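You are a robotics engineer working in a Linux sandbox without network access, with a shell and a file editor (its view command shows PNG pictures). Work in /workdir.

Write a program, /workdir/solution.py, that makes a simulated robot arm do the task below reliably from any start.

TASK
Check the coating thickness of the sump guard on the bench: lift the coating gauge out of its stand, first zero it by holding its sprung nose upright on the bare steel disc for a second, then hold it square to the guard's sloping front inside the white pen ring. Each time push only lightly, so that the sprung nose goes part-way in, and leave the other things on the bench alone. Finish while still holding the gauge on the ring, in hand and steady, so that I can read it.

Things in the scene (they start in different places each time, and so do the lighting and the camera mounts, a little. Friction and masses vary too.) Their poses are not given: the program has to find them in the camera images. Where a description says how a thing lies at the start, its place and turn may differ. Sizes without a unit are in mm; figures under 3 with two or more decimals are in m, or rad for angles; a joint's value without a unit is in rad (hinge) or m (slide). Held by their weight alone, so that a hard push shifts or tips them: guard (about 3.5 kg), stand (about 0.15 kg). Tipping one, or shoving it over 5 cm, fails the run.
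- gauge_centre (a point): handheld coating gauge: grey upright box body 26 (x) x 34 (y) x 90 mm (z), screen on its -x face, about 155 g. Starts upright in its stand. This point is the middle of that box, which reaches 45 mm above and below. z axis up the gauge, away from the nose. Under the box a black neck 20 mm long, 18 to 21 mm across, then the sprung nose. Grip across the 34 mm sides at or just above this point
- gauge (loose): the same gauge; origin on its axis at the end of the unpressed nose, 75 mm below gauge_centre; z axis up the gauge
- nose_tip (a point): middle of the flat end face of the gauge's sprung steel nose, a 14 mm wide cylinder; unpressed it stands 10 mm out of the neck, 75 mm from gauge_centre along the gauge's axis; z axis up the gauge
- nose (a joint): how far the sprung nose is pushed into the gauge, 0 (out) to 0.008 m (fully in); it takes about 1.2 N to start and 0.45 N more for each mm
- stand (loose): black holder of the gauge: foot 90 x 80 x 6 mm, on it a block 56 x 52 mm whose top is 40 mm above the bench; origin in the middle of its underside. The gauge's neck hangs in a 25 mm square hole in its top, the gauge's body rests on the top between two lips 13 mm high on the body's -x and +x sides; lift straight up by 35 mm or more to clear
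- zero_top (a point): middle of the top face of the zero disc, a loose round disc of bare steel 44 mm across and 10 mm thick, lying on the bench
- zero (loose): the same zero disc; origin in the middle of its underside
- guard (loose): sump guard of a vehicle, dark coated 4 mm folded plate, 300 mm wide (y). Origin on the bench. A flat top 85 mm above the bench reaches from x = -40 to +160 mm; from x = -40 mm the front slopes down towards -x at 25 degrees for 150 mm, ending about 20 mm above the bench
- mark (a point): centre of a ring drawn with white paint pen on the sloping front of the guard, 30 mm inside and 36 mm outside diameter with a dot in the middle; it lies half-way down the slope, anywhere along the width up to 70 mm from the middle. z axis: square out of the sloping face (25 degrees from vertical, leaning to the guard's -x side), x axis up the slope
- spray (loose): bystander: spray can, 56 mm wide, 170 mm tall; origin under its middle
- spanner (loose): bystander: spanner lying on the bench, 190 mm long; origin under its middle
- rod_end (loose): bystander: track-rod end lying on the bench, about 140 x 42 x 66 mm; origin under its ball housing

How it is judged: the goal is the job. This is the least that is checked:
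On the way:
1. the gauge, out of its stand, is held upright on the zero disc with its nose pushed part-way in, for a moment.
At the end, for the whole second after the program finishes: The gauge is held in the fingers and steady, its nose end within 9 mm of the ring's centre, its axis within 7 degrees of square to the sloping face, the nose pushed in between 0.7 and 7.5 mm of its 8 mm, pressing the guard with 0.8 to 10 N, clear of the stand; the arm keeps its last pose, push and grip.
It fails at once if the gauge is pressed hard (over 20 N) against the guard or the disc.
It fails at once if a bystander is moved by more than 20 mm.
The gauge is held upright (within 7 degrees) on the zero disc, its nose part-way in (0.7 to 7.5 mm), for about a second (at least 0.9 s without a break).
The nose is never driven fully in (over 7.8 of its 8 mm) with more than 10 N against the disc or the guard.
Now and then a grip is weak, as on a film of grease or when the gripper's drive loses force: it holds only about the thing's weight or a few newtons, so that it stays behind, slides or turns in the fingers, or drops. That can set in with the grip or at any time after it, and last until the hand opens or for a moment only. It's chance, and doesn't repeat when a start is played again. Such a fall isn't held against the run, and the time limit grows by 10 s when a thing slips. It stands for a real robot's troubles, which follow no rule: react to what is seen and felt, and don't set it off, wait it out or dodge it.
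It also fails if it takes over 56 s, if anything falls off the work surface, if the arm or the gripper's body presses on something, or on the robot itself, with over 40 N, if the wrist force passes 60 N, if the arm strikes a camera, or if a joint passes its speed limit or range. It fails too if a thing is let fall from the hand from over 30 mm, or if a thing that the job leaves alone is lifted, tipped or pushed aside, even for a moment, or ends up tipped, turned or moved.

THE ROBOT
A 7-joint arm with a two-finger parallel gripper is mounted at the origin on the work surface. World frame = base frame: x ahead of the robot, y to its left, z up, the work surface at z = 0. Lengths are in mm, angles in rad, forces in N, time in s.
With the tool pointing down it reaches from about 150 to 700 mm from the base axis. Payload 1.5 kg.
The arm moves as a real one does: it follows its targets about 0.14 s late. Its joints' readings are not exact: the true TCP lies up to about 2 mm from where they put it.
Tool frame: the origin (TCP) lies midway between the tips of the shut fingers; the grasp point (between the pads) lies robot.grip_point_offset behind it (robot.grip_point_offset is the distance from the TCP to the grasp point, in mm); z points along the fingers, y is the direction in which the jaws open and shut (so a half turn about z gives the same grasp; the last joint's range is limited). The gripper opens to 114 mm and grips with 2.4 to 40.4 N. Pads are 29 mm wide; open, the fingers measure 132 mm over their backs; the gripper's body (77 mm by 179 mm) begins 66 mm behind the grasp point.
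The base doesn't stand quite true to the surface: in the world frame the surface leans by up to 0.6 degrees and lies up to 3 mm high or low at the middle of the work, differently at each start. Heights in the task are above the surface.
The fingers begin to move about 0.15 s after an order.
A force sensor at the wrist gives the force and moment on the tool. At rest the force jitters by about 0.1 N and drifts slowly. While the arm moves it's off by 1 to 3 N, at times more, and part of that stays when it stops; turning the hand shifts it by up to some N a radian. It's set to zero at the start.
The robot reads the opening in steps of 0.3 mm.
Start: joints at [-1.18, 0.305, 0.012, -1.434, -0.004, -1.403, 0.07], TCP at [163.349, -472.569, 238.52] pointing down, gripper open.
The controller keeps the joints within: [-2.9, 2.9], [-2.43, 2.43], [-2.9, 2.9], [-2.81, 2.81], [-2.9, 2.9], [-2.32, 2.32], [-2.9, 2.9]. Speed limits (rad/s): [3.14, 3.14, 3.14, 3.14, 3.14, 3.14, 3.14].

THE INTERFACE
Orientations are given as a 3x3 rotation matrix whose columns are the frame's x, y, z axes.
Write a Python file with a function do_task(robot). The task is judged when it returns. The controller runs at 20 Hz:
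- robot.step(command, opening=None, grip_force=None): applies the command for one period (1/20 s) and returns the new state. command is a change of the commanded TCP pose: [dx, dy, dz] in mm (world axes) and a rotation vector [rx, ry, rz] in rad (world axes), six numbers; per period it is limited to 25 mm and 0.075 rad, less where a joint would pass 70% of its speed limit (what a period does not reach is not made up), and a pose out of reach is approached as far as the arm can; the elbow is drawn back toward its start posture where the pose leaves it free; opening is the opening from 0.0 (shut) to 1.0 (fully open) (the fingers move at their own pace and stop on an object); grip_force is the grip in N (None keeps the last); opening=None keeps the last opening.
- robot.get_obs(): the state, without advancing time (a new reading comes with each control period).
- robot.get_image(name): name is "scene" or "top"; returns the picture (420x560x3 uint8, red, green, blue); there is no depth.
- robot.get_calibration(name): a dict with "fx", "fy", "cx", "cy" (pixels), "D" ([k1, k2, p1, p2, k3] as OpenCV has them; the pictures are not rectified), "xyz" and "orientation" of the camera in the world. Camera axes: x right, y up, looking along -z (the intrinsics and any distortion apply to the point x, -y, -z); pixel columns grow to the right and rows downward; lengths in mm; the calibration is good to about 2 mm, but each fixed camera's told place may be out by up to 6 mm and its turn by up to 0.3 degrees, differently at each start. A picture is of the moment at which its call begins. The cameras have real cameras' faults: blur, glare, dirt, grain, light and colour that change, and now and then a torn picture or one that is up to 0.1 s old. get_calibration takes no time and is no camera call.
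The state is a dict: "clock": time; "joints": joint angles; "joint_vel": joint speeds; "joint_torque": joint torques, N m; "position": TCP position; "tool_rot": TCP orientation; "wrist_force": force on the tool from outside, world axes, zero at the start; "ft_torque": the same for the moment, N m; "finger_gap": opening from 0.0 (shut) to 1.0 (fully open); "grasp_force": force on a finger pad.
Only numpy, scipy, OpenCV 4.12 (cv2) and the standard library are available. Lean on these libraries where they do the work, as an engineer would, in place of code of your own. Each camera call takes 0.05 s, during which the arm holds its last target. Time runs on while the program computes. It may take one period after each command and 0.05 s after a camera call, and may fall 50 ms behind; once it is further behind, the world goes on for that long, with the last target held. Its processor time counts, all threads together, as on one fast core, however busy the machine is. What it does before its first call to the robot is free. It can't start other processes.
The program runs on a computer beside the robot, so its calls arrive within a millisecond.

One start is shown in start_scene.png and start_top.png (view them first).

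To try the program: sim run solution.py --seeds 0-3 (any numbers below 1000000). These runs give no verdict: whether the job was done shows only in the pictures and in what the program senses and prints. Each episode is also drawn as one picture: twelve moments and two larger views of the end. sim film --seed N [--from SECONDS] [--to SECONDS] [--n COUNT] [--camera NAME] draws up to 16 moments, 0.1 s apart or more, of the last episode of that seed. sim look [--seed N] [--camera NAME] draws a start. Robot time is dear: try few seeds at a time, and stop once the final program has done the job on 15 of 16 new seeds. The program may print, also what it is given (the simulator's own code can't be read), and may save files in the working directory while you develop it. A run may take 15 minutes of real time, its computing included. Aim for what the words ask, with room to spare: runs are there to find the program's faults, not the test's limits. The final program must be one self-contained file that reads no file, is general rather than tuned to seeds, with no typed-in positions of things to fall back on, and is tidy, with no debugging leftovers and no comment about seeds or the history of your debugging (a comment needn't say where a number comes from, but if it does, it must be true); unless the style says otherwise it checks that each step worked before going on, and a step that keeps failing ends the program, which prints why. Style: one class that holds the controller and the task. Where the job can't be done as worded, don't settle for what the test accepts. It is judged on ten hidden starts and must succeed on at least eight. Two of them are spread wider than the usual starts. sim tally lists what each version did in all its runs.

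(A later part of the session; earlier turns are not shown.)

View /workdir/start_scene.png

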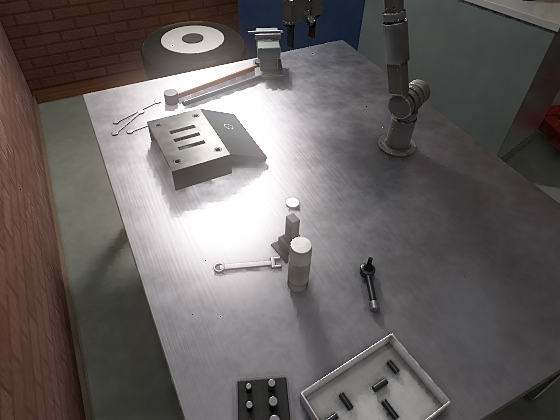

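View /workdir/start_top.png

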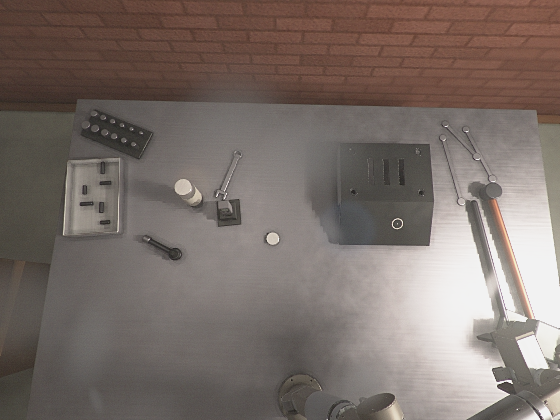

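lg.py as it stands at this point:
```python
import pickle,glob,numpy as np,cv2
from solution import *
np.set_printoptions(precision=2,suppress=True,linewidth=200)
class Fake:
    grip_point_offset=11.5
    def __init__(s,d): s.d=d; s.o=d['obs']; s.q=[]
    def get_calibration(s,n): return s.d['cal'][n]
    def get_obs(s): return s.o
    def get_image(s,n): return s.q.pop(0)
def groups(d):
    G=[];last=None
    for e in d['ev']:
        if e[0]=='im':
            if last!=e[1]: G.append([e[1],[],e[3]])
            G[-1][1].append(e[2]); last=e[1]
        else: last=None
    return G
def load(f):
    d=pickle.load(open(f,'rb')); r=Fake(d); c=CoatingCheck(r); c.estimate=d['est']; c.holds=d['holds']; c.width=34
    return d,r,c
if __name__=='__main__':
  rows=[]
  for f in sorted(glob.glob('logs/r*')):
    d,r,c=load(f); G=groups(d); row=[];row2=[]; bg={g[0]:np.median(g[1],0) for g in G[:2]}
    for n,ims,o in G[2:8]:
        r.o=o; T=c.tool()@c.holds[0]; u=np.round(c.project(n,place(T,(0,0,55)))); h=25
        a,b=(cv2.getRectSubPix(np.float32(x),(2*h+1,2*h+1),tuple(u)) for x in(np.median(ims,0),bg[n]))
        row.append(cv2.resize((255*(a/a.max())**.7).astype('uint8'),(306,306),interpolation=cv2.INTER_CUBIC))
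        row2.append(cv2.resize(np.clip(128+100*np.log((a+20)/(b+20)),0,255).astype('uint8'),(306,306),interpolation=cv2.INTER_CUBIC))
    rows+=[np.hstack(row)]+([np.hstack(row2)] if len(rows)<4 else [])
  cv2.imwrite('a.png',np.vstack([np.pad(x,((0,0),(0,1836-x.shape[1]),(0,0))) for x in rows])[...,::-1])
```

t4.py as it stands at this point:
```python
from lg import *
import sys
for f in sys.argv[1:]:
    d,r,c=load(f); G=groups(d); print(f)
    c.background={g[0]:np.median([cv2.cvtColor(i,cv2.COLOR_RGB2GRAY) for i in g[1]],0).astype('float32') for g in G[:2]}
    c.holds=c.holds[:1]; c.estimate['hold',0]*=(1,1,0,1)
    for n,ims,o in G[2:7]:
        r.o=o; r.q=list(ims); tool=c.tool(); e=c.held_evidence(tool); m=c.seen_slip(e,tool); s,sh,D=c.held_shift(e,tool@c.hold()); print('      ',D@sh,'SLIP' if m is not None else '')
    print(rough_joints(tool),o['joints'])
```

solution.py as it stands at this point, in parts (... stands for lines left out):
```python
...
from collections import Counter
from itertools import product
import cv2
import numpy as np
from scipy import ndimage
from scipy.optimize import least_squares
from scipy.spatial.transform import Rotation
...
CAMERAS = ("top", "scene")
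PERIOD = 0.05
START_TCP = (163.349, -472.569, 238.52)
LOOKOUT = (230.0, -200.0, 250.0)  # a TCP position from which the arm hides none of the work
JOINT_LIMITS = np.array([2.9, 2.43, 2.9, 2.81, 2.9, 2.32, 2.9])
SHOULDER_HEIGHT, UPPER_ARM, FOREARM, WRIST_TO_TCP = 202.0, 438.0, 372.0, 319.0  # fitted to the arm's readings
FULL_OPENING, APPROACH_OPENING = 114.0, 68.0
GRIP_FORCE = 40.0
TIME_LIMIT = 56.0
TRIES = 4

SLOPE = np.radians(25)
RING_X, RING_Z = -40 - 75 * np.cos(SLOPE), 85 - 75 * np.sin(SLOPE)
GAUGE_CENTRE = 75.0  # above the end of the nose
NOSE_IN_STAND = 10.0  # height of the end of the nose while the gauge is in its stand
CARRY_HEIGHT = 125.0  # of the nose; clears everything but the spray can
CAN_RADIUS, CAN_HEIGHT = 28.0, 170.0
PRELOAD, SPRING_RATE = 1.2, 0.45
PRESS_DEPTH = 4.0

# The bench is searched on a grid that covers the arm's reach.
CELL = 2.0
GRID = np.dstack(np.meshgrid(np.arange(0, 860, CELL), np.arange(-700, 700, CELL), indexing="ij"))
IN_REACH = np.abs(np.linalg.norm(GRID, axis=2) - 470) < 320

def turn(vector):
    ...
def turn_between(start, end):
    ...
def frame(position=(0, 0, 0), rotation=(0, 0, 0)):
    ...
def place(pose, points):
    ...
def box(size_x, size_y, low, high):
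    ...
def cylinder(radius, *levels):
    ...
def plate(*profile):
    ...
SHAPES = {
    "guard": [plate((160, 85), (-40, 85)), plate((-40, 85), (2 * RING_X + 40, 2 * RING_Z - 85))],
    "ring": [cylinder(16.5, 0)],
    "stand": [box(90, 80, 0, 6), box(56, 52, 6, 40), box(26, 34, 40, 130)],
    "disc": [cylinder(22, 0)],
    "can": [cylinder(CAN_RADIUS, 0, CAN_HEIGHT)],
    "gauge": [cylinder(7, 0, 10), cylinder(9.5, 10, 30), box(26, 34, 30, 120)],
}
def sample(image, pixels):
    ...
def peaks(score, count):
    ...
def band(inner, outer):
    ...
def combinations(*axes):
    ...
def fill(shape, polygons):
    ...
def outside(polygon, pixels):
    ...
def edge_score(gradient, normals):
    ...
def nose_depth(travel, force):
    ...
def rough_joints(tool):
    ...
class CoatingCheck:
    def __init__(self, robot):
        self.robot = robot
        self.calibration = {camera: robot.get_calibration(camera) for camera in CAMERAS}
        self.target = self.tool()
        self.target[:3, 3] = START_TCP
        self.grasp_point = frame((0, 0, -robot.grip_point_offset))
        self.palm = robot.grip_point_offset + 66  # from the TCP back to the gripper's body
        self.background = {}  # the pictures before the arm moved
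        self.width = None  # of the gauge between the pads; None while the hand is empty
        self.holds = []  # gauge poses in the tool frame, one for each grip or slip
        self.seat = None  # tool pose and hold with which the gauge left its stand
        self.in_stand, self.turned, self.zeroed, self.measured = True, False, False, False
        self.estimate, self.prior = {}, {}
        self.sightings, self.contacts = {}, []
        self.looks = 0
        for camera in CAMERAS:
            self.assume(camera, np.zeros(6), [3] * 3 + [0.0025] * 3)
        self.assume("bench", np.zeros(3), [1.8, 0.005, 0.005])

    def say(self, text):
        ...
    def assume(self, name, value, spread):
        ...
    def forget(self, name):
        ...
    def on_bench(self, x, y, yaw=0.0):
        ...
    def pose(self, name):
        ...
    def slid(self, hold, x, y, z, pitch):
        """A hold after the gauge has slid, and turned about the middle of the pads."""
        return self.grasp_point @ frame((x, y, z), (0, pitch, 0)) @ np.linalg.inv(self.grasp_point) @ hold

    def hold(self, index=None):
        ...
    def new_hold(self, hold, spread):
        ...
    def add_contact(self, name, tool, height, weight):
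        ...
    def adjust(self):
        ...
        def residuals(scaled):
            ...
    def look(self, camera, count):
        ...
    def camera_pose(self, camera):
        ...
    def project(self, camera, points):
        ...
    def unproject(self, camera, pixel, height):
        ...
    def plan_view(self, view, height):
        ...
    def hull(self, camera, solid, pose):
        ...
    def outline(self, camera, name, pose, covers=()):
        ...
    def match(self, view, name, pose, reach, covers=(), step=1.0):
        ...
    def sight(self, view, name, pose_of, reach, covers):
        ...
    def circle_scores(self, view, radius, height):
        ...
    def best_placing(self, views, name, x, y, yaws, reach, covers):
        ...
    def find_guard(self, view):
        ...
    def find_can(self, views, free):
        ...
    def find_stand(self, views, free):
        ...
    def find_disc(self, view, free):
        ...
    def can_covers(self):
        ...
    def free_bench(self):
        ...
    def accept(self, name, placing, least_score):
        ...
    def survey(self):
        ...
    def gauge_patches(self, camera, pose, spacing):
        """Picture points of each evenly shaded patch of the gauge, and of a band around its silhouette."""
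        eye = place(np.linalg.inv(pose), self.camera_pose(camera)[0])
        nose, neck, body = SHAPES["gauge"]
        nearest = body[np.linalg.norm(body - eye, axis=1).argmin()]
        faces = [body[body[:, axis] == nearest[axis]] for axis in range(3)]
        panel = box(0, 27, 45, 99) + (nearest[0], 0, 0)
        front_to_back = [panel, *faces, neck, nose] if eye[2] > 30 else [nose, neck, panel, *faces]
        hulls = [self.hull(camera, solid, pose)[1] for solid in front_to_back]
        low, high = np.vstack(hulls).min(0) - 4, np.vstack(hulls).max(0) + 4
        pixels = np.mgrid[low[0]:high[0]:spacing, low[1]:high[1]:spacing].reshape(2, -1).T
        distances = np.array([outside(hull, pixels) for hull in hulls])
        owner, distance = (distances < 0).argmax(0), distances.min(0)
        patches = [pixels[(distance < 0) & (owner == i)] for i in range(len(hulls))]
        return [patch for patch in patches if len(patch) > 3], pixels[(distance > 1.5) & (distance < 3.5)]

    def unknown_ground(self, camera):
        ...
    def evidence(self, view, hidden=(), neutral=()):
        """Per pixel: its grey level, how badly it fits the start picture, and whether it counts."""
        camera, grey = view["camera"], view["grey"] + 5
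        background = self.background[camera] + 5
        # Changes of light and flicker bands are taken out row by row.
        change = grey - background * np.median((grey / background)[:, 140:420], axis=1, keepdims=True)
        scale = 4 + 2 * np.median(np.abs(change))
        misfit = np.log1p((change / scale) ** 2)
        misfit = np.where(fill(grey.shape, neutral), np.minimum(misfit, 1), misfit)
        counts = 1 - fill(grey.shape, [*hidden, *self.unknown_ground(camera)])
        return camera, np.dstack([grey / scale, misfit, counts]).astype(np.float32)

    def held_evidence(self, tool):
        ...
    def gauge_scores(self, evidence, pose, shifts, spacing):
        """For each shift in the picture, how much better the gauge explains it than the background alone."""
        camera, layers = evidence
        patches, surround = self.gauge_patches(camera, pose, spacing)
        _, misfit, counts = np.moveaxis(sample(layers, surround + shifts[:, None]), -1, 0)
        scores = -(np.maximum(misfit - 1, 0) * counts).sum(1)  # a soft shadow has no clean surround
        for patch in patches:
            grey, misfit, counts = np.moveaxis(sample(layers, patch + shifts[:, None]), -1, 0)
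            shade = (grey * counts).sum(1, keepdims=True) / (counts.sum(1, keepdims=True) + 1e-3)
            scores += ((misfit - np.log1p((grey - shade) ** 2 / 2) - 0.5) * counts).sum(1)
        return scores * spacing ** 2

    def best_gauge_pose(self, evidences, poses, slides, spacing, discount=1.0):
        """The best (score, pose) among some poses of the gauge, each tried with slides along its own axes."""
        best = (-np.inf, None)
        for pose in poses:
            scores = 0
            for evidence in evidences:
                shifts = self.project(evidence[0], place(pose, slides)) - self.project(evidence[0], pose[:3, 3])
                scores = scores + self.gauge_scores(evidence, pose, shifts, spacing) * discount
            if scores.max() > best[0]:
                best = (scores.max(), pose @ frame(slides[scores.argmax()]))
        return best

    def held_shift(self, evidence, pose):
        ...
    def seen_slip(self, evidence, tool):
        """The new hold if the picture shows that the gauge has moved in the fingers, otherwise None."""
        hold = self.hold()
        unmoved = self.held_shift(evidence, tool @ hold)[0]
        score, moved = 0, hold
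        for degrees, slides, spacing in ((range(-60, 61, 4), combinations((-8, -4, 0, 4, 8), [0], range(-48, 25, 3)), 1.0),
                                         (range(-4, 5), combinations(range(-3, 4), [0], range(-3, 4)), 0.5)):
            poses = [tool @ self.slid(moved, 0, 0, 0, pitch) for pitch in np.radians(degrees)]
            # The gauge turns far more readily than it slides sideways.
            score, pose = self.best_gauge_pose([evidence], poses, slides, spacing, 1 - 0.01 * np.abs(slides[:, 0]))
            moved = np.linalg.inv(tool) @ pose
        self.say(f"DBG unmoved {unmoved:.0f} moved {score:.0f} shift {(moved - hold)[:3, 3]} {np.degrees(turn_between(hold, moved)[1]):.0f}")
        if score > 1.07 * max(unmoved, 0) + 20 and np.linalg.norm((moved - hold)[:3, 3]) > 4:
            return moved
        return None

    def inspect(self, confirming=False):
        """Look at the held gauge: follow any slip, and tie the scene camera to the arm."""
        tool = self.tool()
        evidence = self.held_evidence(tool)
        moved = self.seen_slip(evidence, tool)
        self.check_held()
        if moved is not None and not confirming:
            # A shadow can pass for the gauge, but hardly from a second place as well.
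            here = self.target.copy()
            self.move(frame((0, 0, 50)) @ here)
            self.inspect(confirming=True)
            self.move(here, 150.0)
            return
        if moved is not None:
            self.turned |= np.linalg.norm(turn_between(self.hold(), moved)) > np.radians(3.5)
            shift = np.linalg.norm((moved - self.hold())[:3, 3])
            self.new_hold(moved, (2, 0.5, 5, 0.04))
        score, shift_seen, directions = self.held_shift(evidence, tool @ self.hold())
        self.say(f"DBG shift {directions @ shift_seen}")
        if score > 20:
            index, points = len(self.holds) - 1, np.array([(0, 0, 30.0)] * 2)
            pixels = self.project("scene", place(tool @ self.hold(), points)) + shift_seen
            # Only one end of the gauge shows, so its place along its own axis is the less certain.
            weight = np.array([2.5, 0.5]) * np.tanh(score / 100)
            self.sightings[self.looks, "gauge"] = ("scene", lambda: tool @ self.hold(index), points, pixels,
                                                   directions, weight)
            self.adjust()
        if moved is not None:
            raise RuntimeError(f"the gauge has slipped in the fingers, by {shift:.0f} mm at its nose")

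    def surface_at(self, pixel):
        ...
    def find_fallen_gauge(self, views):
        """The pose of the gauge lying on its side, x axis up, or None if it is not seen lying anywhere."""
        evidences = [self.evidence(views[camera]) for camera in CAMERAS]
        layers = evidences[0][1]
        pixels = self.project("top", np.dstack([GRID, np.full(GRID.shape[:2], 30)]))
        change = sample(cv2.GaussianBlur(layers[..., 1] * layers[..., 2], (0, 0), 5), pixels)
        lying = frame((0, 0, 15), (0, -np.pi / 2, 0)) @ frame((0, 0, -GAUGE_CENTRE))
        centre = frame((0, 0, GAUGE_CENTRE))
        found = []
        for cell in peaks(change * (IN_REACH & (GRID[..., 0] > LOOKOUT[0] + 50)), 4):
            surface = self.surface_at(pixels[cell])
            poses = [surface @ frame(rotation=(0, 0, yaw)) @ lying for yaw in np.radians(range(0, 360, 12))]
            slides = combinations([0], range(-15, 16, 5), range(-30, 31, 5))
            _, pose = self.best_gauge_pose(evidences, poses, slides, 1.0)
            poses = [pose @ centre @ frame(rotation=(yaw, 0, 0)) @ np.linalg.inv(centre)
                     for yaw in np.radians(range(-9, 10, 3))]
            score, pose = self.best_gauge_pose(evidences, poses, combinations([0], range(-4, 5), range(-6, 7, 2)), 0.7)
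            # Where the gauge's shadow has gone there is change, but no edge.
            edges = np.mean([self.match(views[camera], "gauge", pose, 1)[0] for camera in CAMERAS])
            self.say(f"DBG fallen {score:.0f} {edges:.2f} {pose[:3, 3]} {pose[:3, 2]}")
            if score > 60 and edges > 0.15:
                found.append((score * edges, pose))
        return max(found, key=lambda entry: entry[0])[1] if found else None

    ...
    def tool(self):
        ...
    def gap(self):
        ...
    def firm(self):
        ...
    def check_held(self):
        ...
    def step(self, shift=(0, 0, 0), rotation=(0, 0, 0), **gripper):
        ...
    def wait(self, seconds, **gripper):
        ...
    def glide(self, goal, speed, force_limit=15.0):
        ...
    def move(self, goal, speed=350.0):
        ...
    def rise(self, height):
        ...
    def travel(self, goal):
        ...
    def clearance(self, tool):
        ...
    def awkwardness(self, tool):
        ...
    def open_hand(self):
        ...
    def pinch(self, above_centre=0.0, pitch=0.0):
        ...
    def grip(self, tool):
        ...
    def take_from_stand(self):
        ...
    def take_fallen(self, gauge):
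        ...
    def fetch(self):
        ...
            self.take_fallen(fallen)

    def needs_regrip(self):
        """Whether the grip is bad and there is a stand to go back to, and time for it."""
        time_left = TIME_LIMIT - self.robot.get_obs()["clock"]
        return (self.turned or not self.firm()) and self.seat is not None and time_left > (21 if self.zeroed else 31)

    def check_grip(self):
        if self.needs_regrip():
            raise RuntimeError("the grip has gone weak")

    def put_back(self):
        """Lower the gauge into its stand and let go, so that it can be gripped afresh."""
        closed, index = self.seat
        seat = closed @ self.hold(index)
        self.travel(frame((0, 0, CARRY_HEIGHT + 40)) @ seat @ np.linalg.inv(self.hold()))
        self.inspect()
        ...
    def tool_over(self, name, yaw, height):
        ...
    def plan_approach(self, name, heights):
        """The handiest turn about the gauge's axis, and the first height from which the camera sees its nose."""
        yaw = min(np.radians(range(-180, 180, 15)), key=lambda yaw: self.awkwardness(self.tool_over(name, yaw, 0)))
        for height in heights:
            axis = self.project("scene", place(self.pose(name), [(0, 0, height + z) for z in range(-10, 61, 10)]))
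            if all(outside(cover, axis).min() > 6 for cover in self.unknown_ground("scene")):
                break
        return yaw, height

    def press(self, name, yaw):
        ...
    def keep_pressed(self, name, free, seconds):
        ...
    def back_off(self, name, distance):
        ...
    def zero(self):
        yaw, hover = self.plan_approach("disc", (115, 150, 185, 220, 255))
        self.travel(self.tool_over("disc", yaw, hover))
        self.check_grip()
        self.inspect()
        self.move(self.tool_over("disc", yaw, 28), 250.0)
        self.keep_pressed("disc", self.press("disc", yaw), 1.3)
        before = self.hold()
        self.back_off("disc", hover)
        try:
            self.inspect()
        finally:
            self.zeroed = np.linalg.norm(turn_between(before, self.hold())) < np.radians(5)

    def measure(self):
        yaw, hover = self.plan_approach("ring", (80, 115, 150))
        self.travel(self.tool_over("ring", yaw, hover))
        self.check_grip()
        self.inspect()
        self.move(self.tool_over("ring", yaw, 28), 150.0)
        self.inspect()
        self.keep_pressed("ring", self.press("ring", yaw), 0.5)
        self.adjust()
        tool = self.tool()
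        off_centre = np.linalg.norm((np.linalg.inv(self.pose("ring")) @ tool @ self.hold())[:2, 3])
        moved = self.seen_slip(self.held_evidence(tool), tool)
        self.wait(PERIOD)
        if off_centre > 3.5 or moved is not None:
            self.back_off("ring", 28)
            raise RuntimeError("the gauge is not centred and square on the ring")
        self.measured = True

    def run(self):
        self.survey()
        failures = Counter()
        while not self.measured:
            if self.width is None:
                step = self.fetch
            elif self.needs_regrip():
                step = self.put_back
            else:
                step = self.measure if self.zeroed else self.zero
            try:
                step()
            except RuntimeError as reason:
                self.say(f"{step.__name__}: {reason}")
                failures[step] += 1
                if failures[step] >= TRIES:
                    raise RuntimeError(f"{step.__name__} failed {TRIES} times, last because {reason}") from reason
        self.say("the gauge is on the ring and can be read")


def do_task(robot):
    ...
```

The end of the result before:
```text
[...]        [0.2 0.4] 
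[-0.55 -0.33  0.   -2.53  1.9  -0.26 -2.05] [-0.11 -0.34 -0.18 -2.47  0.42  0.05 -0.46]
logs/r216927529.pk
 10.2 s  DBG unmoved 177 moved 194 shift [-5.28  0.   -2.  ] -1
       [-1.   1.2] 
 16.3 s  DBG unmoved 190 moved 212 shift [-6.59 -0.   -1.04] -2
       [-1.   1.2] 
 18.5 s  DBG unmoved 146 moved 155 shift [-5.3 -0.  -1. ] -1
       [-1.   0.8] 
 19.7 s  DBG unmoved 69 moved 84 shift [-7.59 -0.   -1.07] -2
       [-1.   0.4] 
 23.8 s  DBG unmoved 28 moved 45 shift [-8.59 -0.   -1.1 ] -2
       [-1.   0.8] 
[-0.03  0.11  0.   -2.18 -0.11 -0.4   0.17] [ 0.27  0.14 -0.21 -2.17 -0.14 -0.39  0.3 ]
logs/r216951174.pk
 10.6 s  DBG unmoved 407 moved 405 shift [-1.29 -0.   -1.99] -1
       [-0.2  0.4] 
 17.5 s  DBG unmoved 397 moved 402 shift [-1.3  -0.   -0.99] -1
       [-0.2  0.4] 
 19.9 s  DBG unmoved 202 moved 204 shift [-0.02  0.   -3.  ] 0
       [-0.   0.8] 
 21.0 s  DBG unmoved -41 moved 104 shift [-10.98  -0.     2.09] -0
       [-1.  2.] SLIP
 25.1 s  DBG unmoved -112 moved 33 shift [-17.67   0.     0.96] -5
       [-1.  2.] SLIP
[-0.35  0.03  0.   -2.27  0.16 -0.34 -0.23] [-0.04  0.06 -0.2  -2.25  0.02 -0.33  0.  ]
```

```bash
cd /workdir; cat > t5.py <<'E'
from lg import *
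d,r,c=load('logs/r216951174.pk'); G=groups(d); c.holds=c.holds[:1]; row=[];row2=[]
for n,ims,o in G[4:7]+[('scene',d['end']['scene'],G[6][2]),('top',d['end']['top'],G[6][2])]:
    r.o=o; tool=c.tool(); T=tool@c.hold(); u=np.round(c.project(n,place(T,(0,0,55))))
    a=cv2.getRectSubPix(np.float32(np.mean(ims,0)),(45,45),tuple(u)); a=(a-a.min())/(np.percentile(a,80)-a.min())
    im=cv2.resize(np.clip(230*a**.8,0,255).astype('uint8'),(405,405),interpolation=cv2.INTER_CUBIC); row.append(im.copy())
    for p in c.gauge_patches(n,T,.2)[0]: cv2.polylines(im,[cv2.convexHull(np.int32((p-u+22.5)*9))],True,(255,0,0))
    row2.append(im)
cv2.imwrite('a.png',np.vstack([np.hstack(row),np.hstack(row2)])[...,::-1])
E
python3 t5.py
```

View /workdir/a.png

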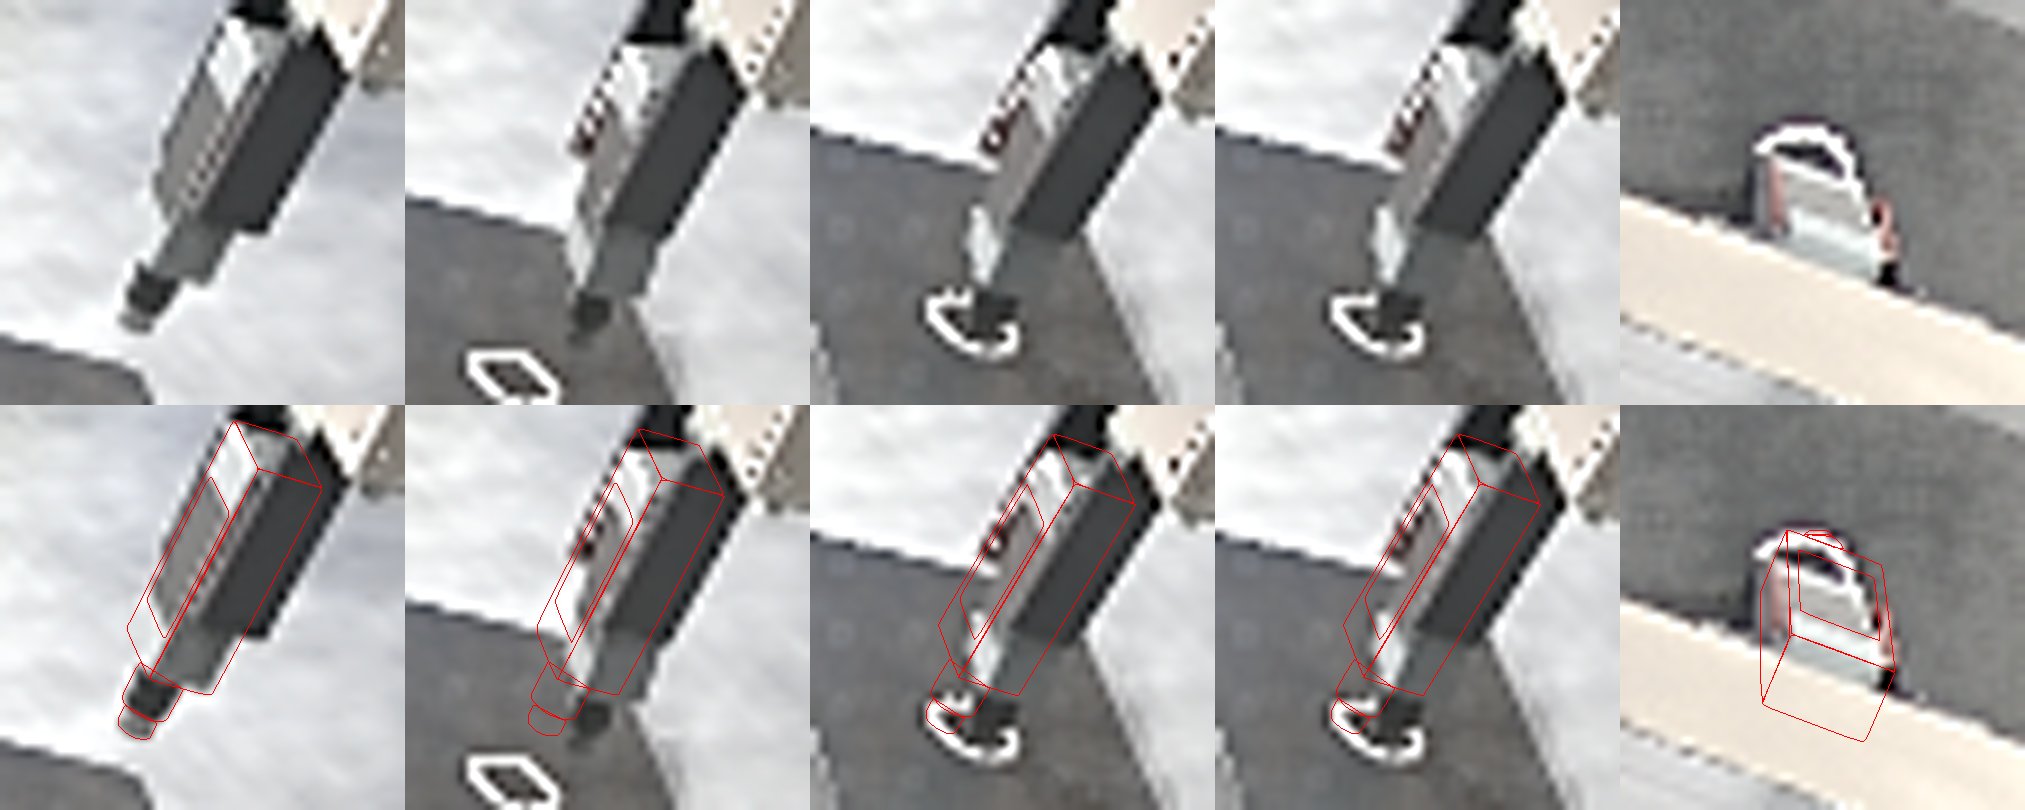

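```bash
cd /workdir; python3 - <<'E'
s=open('solution.py').read()
def rep(a,b):
    global s
    assert a in s,a
    s=s.replace(a,b)
rep('''        return camera, np.dstack([grey / scale, misfit, counts]).astype(np.float32)''','''        return dict(view, hidden=hidden, layers=np.dstack([grey / scale, misfit, counts]).astype(np.float32))''')
rep('''        """Per pixel: its grey level,''','''        """A view with layers that hold, per pixel, its grey level,''')
rep("camera, layers = evidence\n",'camera, layers = evidence["camera"], evidence["layers"]\n')
rep('''                shifts = self.project(evidence[0], place(pose, slides)) - self.project(evidence[0], pose[:3, 3])
''','''                camera = evidence["camera"]
                shifts = self.project(camera, place(pose, slides)) - self.project(camera, pose[:3, 3])
''')
rep("evidences[0][1]",'evidences[0]["layers"]')
rep('''        self.say(f"DBG unmoved {unmoved:.0f} moved {score:.0f} shift''','''        edges = self.match(evidence, "gauge", tool @ moved, 1, evidence["hidden"], 0.5)[0]
        self.say(f"DBG unmoved {unmoved:.0f} moved {score:.0f} edges {edges:.2f} shift''')
rep("+ 20 and np.linalg.norm((moved","+ 20 and edges > 0.15 and np.linalg.norm((moved")
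rep('''        return self.grasp_point @ frame((x, y, z), (0, pitch, 0)) @ np.linalg.inv(self.grasp_point) @ hold''','''        return frame((x, y, z - PAD_PIVOT), (0, pitch, 0)) @ frame((0, 0, PAD_PIVOT)) @ hold''')
rep("and turned about the middle of the pads","and turned between the pads")
rep("GRIP_FORCE = 40.0\n","GRIP_FORCE = 40.0\nPAD_PIVOT = 25.0  # from the TCP back to about the middle of the pads' contact with the gauge\n")
rep('''        yaw = min(np.radians(range(-180, 180, 15)), key=lambda yaw: self.awkwardness(self.tool_over(name, yaw, 0)))
''','''
        def cost(yaw):
            # A gauge that leans towards a pad, rather than between the pads, cannot swing in a weak grip.
            tool = self.tool_over(name, yaw, 0)
            swing = np.cross(tool[:3, 1], self.pose(name)[:3, 2])[2]
            return self.awkwardness(tool) + 5 * abs(swing)

        yaw = min(np.radians(range(-180, 180, 15)), key=cost)
''')
rep('''        self.travel(self.tool_over("ring", yaw, hover))
        self.check_grip()
''','''        self.travel(self.tool_over("ring", yaw, hover))
''')
rep('''    def check_grip(self):
        if self.needs_regrip():
            raise RuntimeError("the grip has gone weak")

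''','')
rep('''        self.check_grip()
''','''        if self.needs_regrip():
            raise RuntimeError("the grip has gone weak")
''')
rep('''            self.turned |= np.linalg.norm(turn_between(self.hold(), moved)) > np.radians(3.5)
            shift = np.linalg.norm((moved - self.hold())[:3, 3])
''','''            shift = np.linalg.norm((moved - self.hold())[:3, 3])
            self.slipped = True
''')
s=s.replace("self.turned","self.slipped")
open('solution.py','w').write(s)
E
python3 t4.py logs/r216895658.pk logs/r216951174.pk logs/r216927529.pk| grep DBG
cat > hook_sag.txt <<'E'

def HOOK(s,k):
    c=s.c
    if c.width and not hasattr(s,'t0'): s.t0=s.get_obs()['clock']
    if hasattr(s,'t0') and not hasattr(s,'done'):
        if c.width is None: s.done=1
        elif s.get_obs()['clock']>s.t0+1.0: k=dict(k,grip_force=20.)
    return k
E
mv logs/* old/; cat solution.py wrap.txt hook_sag.txt > dev.py; sim run dev.py --seeds 5-7
```

```text
 10.2 s  DBG unmoved 508 moved 505 edges 0.20 shift [ 1.38 -0.   -7.06] 1
 17.4 s  DBG unmoved 505 moved 502 edges 0.22 shift [-0.04 -0.   -7.  ] -0
 19.8 s  DBG unmoved 327 moved 327 edges 0.24 shift [ 2.84 -0.   -6.14] 2
 21.0 s  DBG unmoved 35 moved 312 edges 0.15 shift [-84.34   0.    24.53] -35
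 25.6 s  DBG unmoved 455 moved 451 edges 0.29 shift [ 1.5  -0.   -2.06] 1
 10.6 s  DBG unmoved 407 moved 405 edges 0.40 shift [-1.53 -0.   -1.99] -1
 17.5 s  DBG unmoved 398 moved 401 edges 0.41 shift [-1.54 -0.   -0.99] -1
 19.9 s  DBG unmoved 202 moved 205 edges 0.28 shift [-0.02  0.   -3.  ] 0
 21.0 s  DBG unmoved -44 moved 101 edges 0.22 shift [-16.56  -0.     0.82] -8
 25.1 s  DBG unmoved -113 moved 32 edges 0.16 shift [-17.85   0.     1.  ] -5
 10.2 s  DBG unmoved 174 moved 196 edges 0.34 shift [-5.53  0.   -1.  ] -1
 16.3 s  DBG unmoved 190 moved 213 edges 0.34 shift [-5.53 -0.   -1.  ] -1
 18.5 s  DBG unmoved 146 moved 157 edges 0.23 shift [-5.53 -0.   -1.  ] -1
 19.7 s  DBG unmoved 67 moved 84 edges 0.25 shift [-8.06  0.   -1.08] -2
 23.8 s  DBG unmoved 25 moved 42 edges 0.22 shift [-8.03  0.   -2.08] -2
seed 5: ran (38.38 s, 2.33 s of it while the program computed)
  peaks (forces smoothed over 0.04 s; joint_speed as a share of its limit): {'wrist_N': 2.93, 'joint_speed': 0.35}
  printed:
      8.1 s  holding the gauge: 34 mm, 1.8 N
     10.0 s  zero: the grip has gone weak
     11.4 s  DBG unmoved 1017 moved 1005 edges 0.23 shift [-4.47 -0.   -5.12] -3
     11.4 s  DBG shift [-0.6  1.6]
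     14.4 s  DBG short 0.1
     17.4 s  holding the gauge: 34 mm, 1.8 N
     19.6 s  DBG unmoved 497 moved 491 edges 0.24 shift [ 3.  0. -9.] 0
     19.6 s  DBG shift [0.8 2. ]
     23.9 s  touched the disc +0.9 mm beyond where it was expected
     25.2 s  held on the disc with 3.0 N
     26.7 s  DBG unmoved 490 moved 487 edges 0.20 shift [ 0.46 -0.   -7.02] 1
     26.7 s  DBG shift [-0.   1.6]
     30.2 s  DBG unmoved 606 moved 615 edges 0.28 shift [10.19  0.   -1.58] 4
     30.2 s  DBG shift [1.  0.8]
     31.4 s  DBG unmoved 328 moved 318 edges 0.29 shift [ 6.14 -0.   -2.3 ] 4
     31.4 s  DBG shift [ 0.6 -0. ]
     35.1 s  touched the ring +1.9 mm beyond where it was expected
     35.6 s  held on the ring with 3.4 N
     36.0 s  DBG unmoved 134 moved 133 edges 0.29 shift [1. 0. 2.] -0
     36.0 s  the gauge is on the ring and can be read
    logs/r217598773.pk after 1 s: dF [ 0.21 -0.15 -0.2 ] gap 33.9 hold [array([ 1.97, -0.28, -0.89,  0.  ])] nose in ring [-1.1  -1.3  -4.43]
seed 6: ran (38.18 s, 2.27 s of it while the program computed)
  peaks (forces smoothed over 0.04 s; joint_speed as a share of its limit): {'wrist_N': 4.21, 'joint_speed': 0.5}
  printed:
      7.9 s  holding the gauge: 34 mm, 1.5 N
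     10.0 s  zero: the grip has gone weak
     11.6 s  DBG unmoved 289 moved 285 edges 0.33 shift [ 4.  0. -7.] 0
     11.6 s  DBG shift [0.8 1.2]
     14.7 s  DBG short 0.3
     17.6 s  holding the gauge: 34 mm, 1.7 N
     19.9 s  DBG unmoved 172 moved 174 edges 0.30 shift [-1.47  0.   -6.01] -1
     19.9 s  DBG shift [-0.2  1.6]
     24.1 s  touched the disc -0.9 mm beyond where it was expected
     25.4 s  held on the disc with 3.1 N
     26.9 s  DBG unmoved 162 moved 164 edges 0.31 shift [-1.47  0.   -6.02] -1
     26.9 s  DBG shift [-0.2  1.6]
     30.2 s  DBG unmoved 276 moved 269 edges 0.31 shift [ 2.  0. -3.] -0
     30.2 s  DBG shift [0.4 1.2]
     31.4 s  DBG unmoved 141 moved 141 edges 0.36 shift [ 1.52  0.   -3.01] 1
     31.4 s  DBG shift [0.2 1.2]
     35.0 s  touched the ring +1.0 mm beyond where it was expected
     35.5 s  held on the ring with 3.0 N
     35.8 s  DBG unmoved 77 moved 83 edges 0.27 shift [-1.54  0.   -2.  ] -1
     35.9 s  the gauge is on the ring and can be read
    logs/r217607912.pk after 1 s: dF [ 0.29  0.02 -0.16] gap 33.9 hold [array([ 0.45, -0.18, -0.52,  0.  ])] nose in ring [-0.97 -0.86 -4.54]
seed 7: ran (46.9 s, 2.85 s of it while the program computed)
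  peaks (forces smoothed over 0.04 s; joint_speed as a share of its limit): {'wrist_N': 3.05, 'joint_speed': 0.3}
  printed:
      7.8 s  holding the gauge: 34 mm, 2.2 N
     10.2 s  zero: the grip has gone weak
     12.0 s  DBG unmoved 185 moved 184 edges 0.34 shift [ 1. -0. -2.] 0
     12.0 s  DBG shift [0.2 0.4]
     15.1 s  DBG short 0.2
     17.9 s  holding the gauge: 34 mm, 1.9 N
     20.6 s  DBG unmoved 377 moved 370 edges 0.39 shift [-1.51 -0.   -4.01] -1
     20.6 s  DBG shift [-0.2  1.2]
     24.9 s  touched the disc +0.0 mm beyond where it was expected
     26.2 s  held on the disc with 3.8 N
     27.7 s  DBG unmoved 366 moved 364 edges 0.39 shift [ 0.  0. -4.] -0
     27.7 s  DBG shift [-0.   1.2]
     31.2 s  DBG unmoved 415 moved 426 edges 0.28 shift [ 2.54 -0.   -6.95] -1
     31.2 s  DBG shift [0.4 2. ]
     32.4 s  DBG unmoved 319 moved 315 edges 0.29 shift [ 0. -0. -9.] 0
     32.4 s  DBG shift [0.2 2. ]
     36.3 s  touched the ring +3.8 mm beyond where it was expected
     36.8 s  held on the ring with 3.2 N
     37.2 s  DBG unmoved 85 moved 97 edges 0.26 shift [-8.81  0.   -4.92] -10
     37.8 s  measure: the gauge is not centred and square on the ring
     38.9 s  DBG unmoved 452 moved 453 edges 0.31 shift [-0.01 -0.   -3.  ] 0
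     38.9 s  DBG shift [-0.   0.8]
     40.1 s  DBG unmoved 327 moved 324 edges 0.28 shift [ 1.5   0.   -3.05] 1
     40.1 s  DBG shift [0.2 0.8]
     43.7 s  touched the ring +1.0 mm beyond where it was expected
     44.2 s  held on the ring with 3.1 N
     44.5 s  DBG unmoved 92 moved 95 edges 0.28 shift [-3.02 -0.   -2.97] -2
     44.6 s  the gauge is on the ring and can be read
    logs/r217632478.pk after 1 s: dF [ 0.16 -0.33 -0.1 ] gap 33.9 hold [array([ 2.16, -0.24, -1.12,  0.  ])] nose in ring [-0.88 -1.2  -4.51]
seed 5 drawn, picture: /workdir/pics/film_43_5.png
seed 6 drawn, picture: /workdir/pics/film_43_6.png
seed 7 drawn, picture: /workdir/pics/film_43_7.png
3 run
```

```bash
cd /workdir; cat > t5.py <<'E'
from lg import *
import sys
rows=[]
for f in sys.argv[1:]:
  d,r,c=load(f); G=groups(d); row=[]
  for n,ims,o,ov in [G[-5]+[1],G[-3]+[1],G[-2]+[1],('scene',d['end']['scene'],d['obs'],0),('top',d['end']['top'],d['obs'],0)]:
    r.o=o; tool=c.tool(); T=tool@c.hold(); u=np.round(c.project(n,place(T,(0,0,45 if ov else 10)))); h=22 if ov else 13
    a=cv2.getRectSubPix(np.float32(np.mean(ims,0)),(2*h+1,)*2,tuple(u)); a=(a-a.min())/(np.percentile(a,97)-a.min())
    im=cv2.resize(np.clip(240*a**.7,0,255).astype('uint8'),(405,405),interpolation=cv2.INTER_CUBIC)
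    if ov:
      for p in c.gauge_patches(n,T,.2)[0]: cv2.polylines(im,[cv2.convexHull(np.int32((p-u+22.5)*9))],True,(255,0,0))
    row.append(im)
  rows.append(np.hstack(row))
cv2.imwrite('a.png',np.vstack(rows)[...,::-1])
E
python3 t5.py logs/r*
```

View /workdir/a.png

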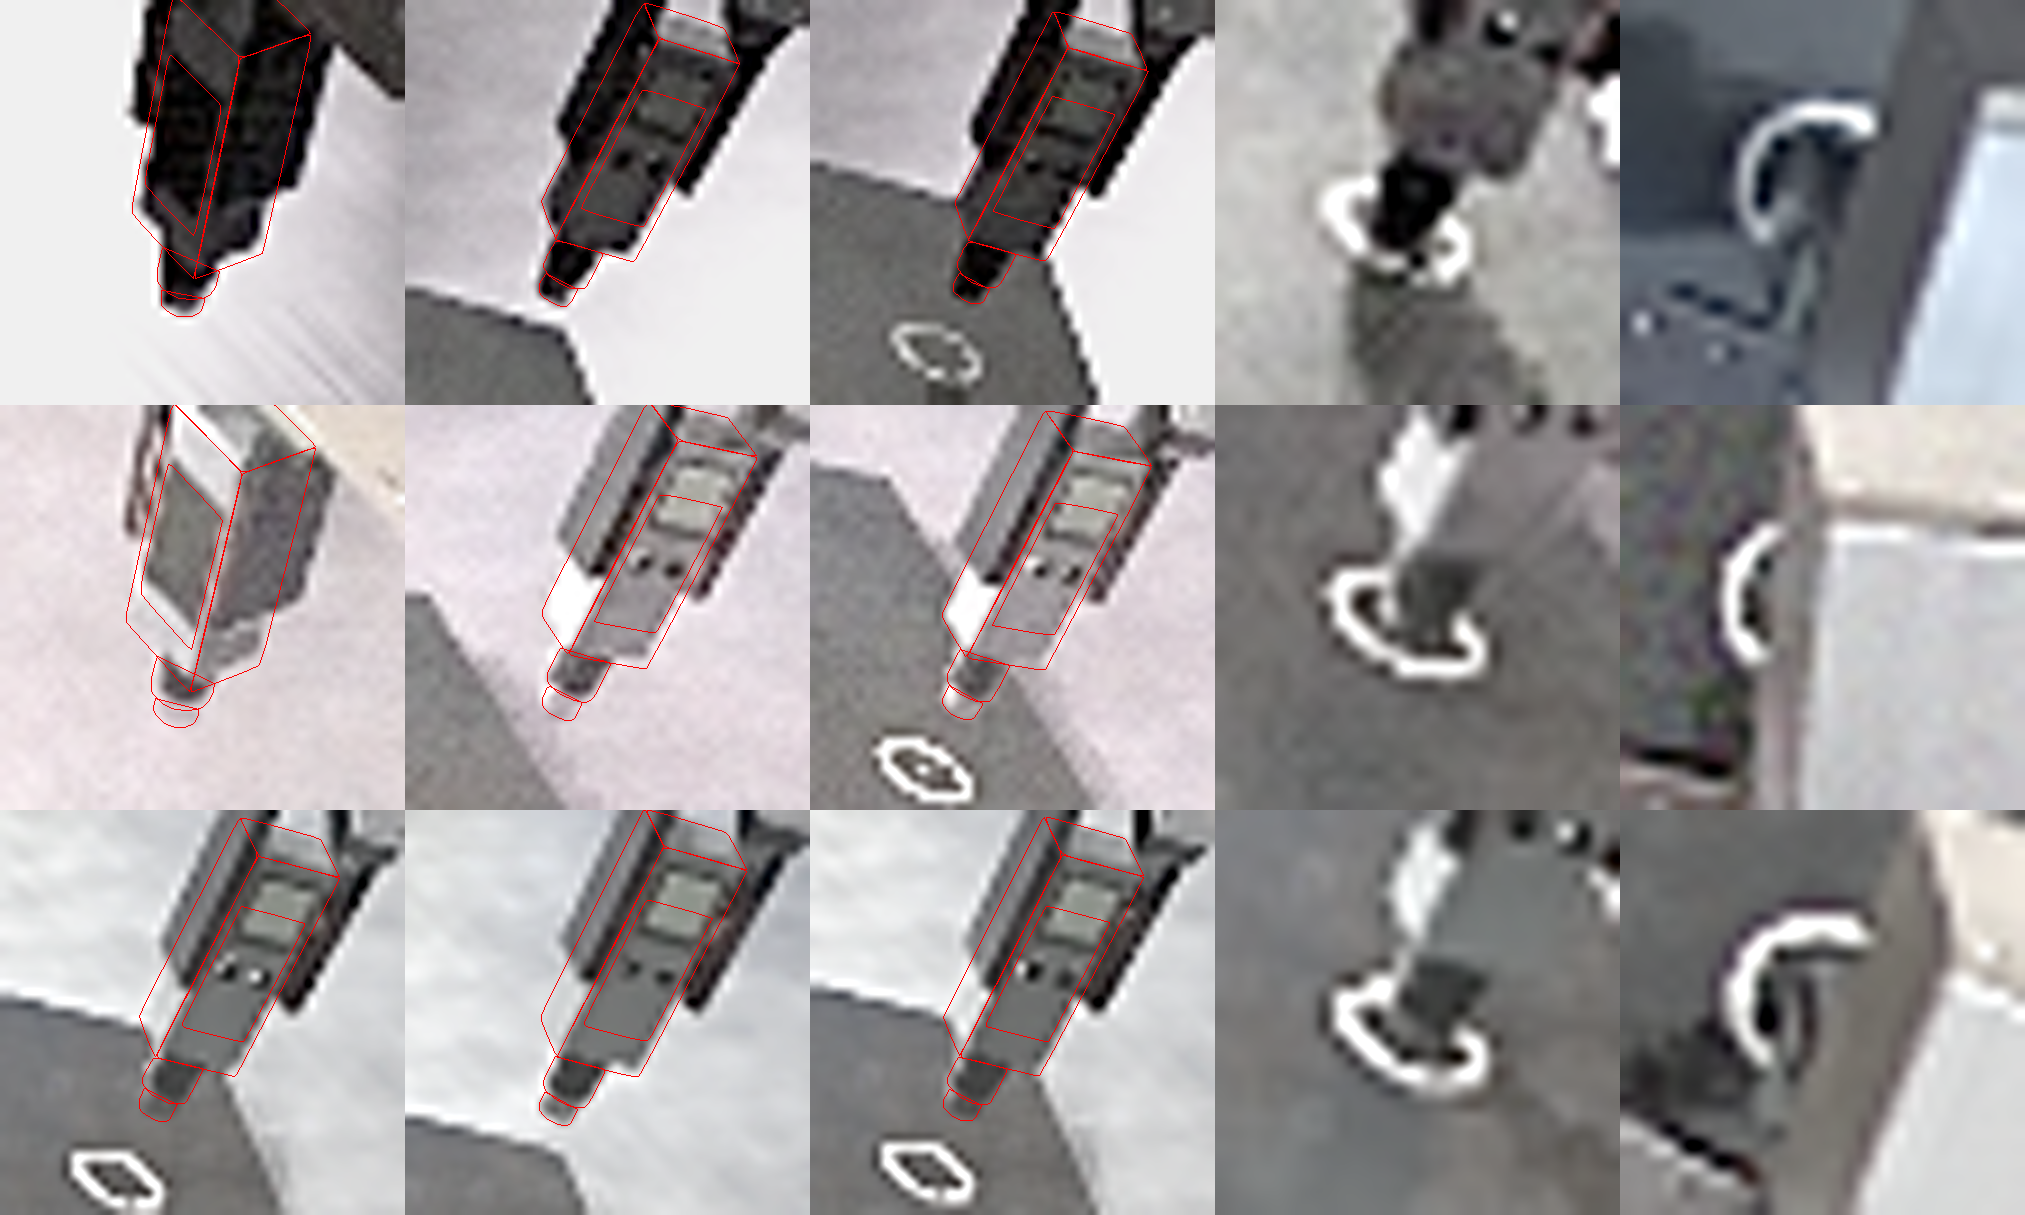

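```bash
cd /workdir; sed -i 's/panel = box(0, 27, 45, 99)/panel = box(0, 27, *PANEL)/; s/^PRESS_DEPTH = 4.0/PRESS_DEPTH = 4.0\nPANEL = (45, 99)/' solution.py; cat > t6.py <<'E'
from lg import *
import solution
D=[]
for f in glob.glob('logs/r*')+['old/r216835040.pk','old/r216838347.pk','old/r216891162.pk','old/r216460843.pk']:
    d,r,c=load(f); G=groups(d)
    c.background={g[0]:np.median([cv2.cvtColor(i,cv2.COLOR_RGB2GRAY) for i in g[1]],0).astype('float32') for g in G[:2]}
    for n,ims,o in [g for g in G[2:-1] if g[0]=='scene'][-4:]:
        r.o=o; r.q=list(ims); tool=c.tool(); D.append((c,c.held_evidence(tool),tool@c.hold()))
for bot,w,pan,nr in [(30,0,(45,99),9.5),(33,0,(45,99),9.5),(33,0,(48,101),9.5),(33,1,(48,101),9.5),(33,2,(48,101),9.5),(35,1,(48,101),9.5),(33,1,(51,101),9.5),(33,1,(48,101),10.5),(33,1,(48,101),8.5)]:
    SHAPES['gauge']=[cylinder(7,0,10),cylinder(nr,10,bot),box(26-w,34-w,bot,120)]; solution.PANEL=pan
    R=[]
    for c,e,T in D: s,sh,dr=c.held_shift(e,T); R.append([s,*(dr@sh)])
    print(bot,w,pan,nr,np.mean(R,0),np.std(R,0))
E
python3 t6.py
```

```text
30 0 (45, 99) 9.5 [362.96   0.01   0.47] [194.01   0.25   0.45]
33 0 (45, 99) 9.5 [361.76   0.04   0.04] [194.27   0.26   0.47]
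33 0 (48, 101) 9.5 [364.18   0.04  -0.06] [194.77   0.25   0.46]
33 1 (48, 101) 9.5 [372.45   0.05  -0.15] [198.35   0.22   0.5 ]
33 2 (48, 101) 9.5 [379.6    0.09  -0.25] [200.09   0.21   0.48]
35 1 (48, 101) 9.5 [366.95   0.06  -0.43] [196.94   0.22   0.53]
33 1 (51, 101) 9.5 [372.83   0.07  -0.21] [197.28   0.22   0.47]
33 1 (48, 101) 10.5 [362.43   0.07  -0.09] [193.99   0.22   0.5 ]
33 1 (48, 101) 8.5 [378.19   0.07  -0.24] [199.85   0.22   0.48]
```

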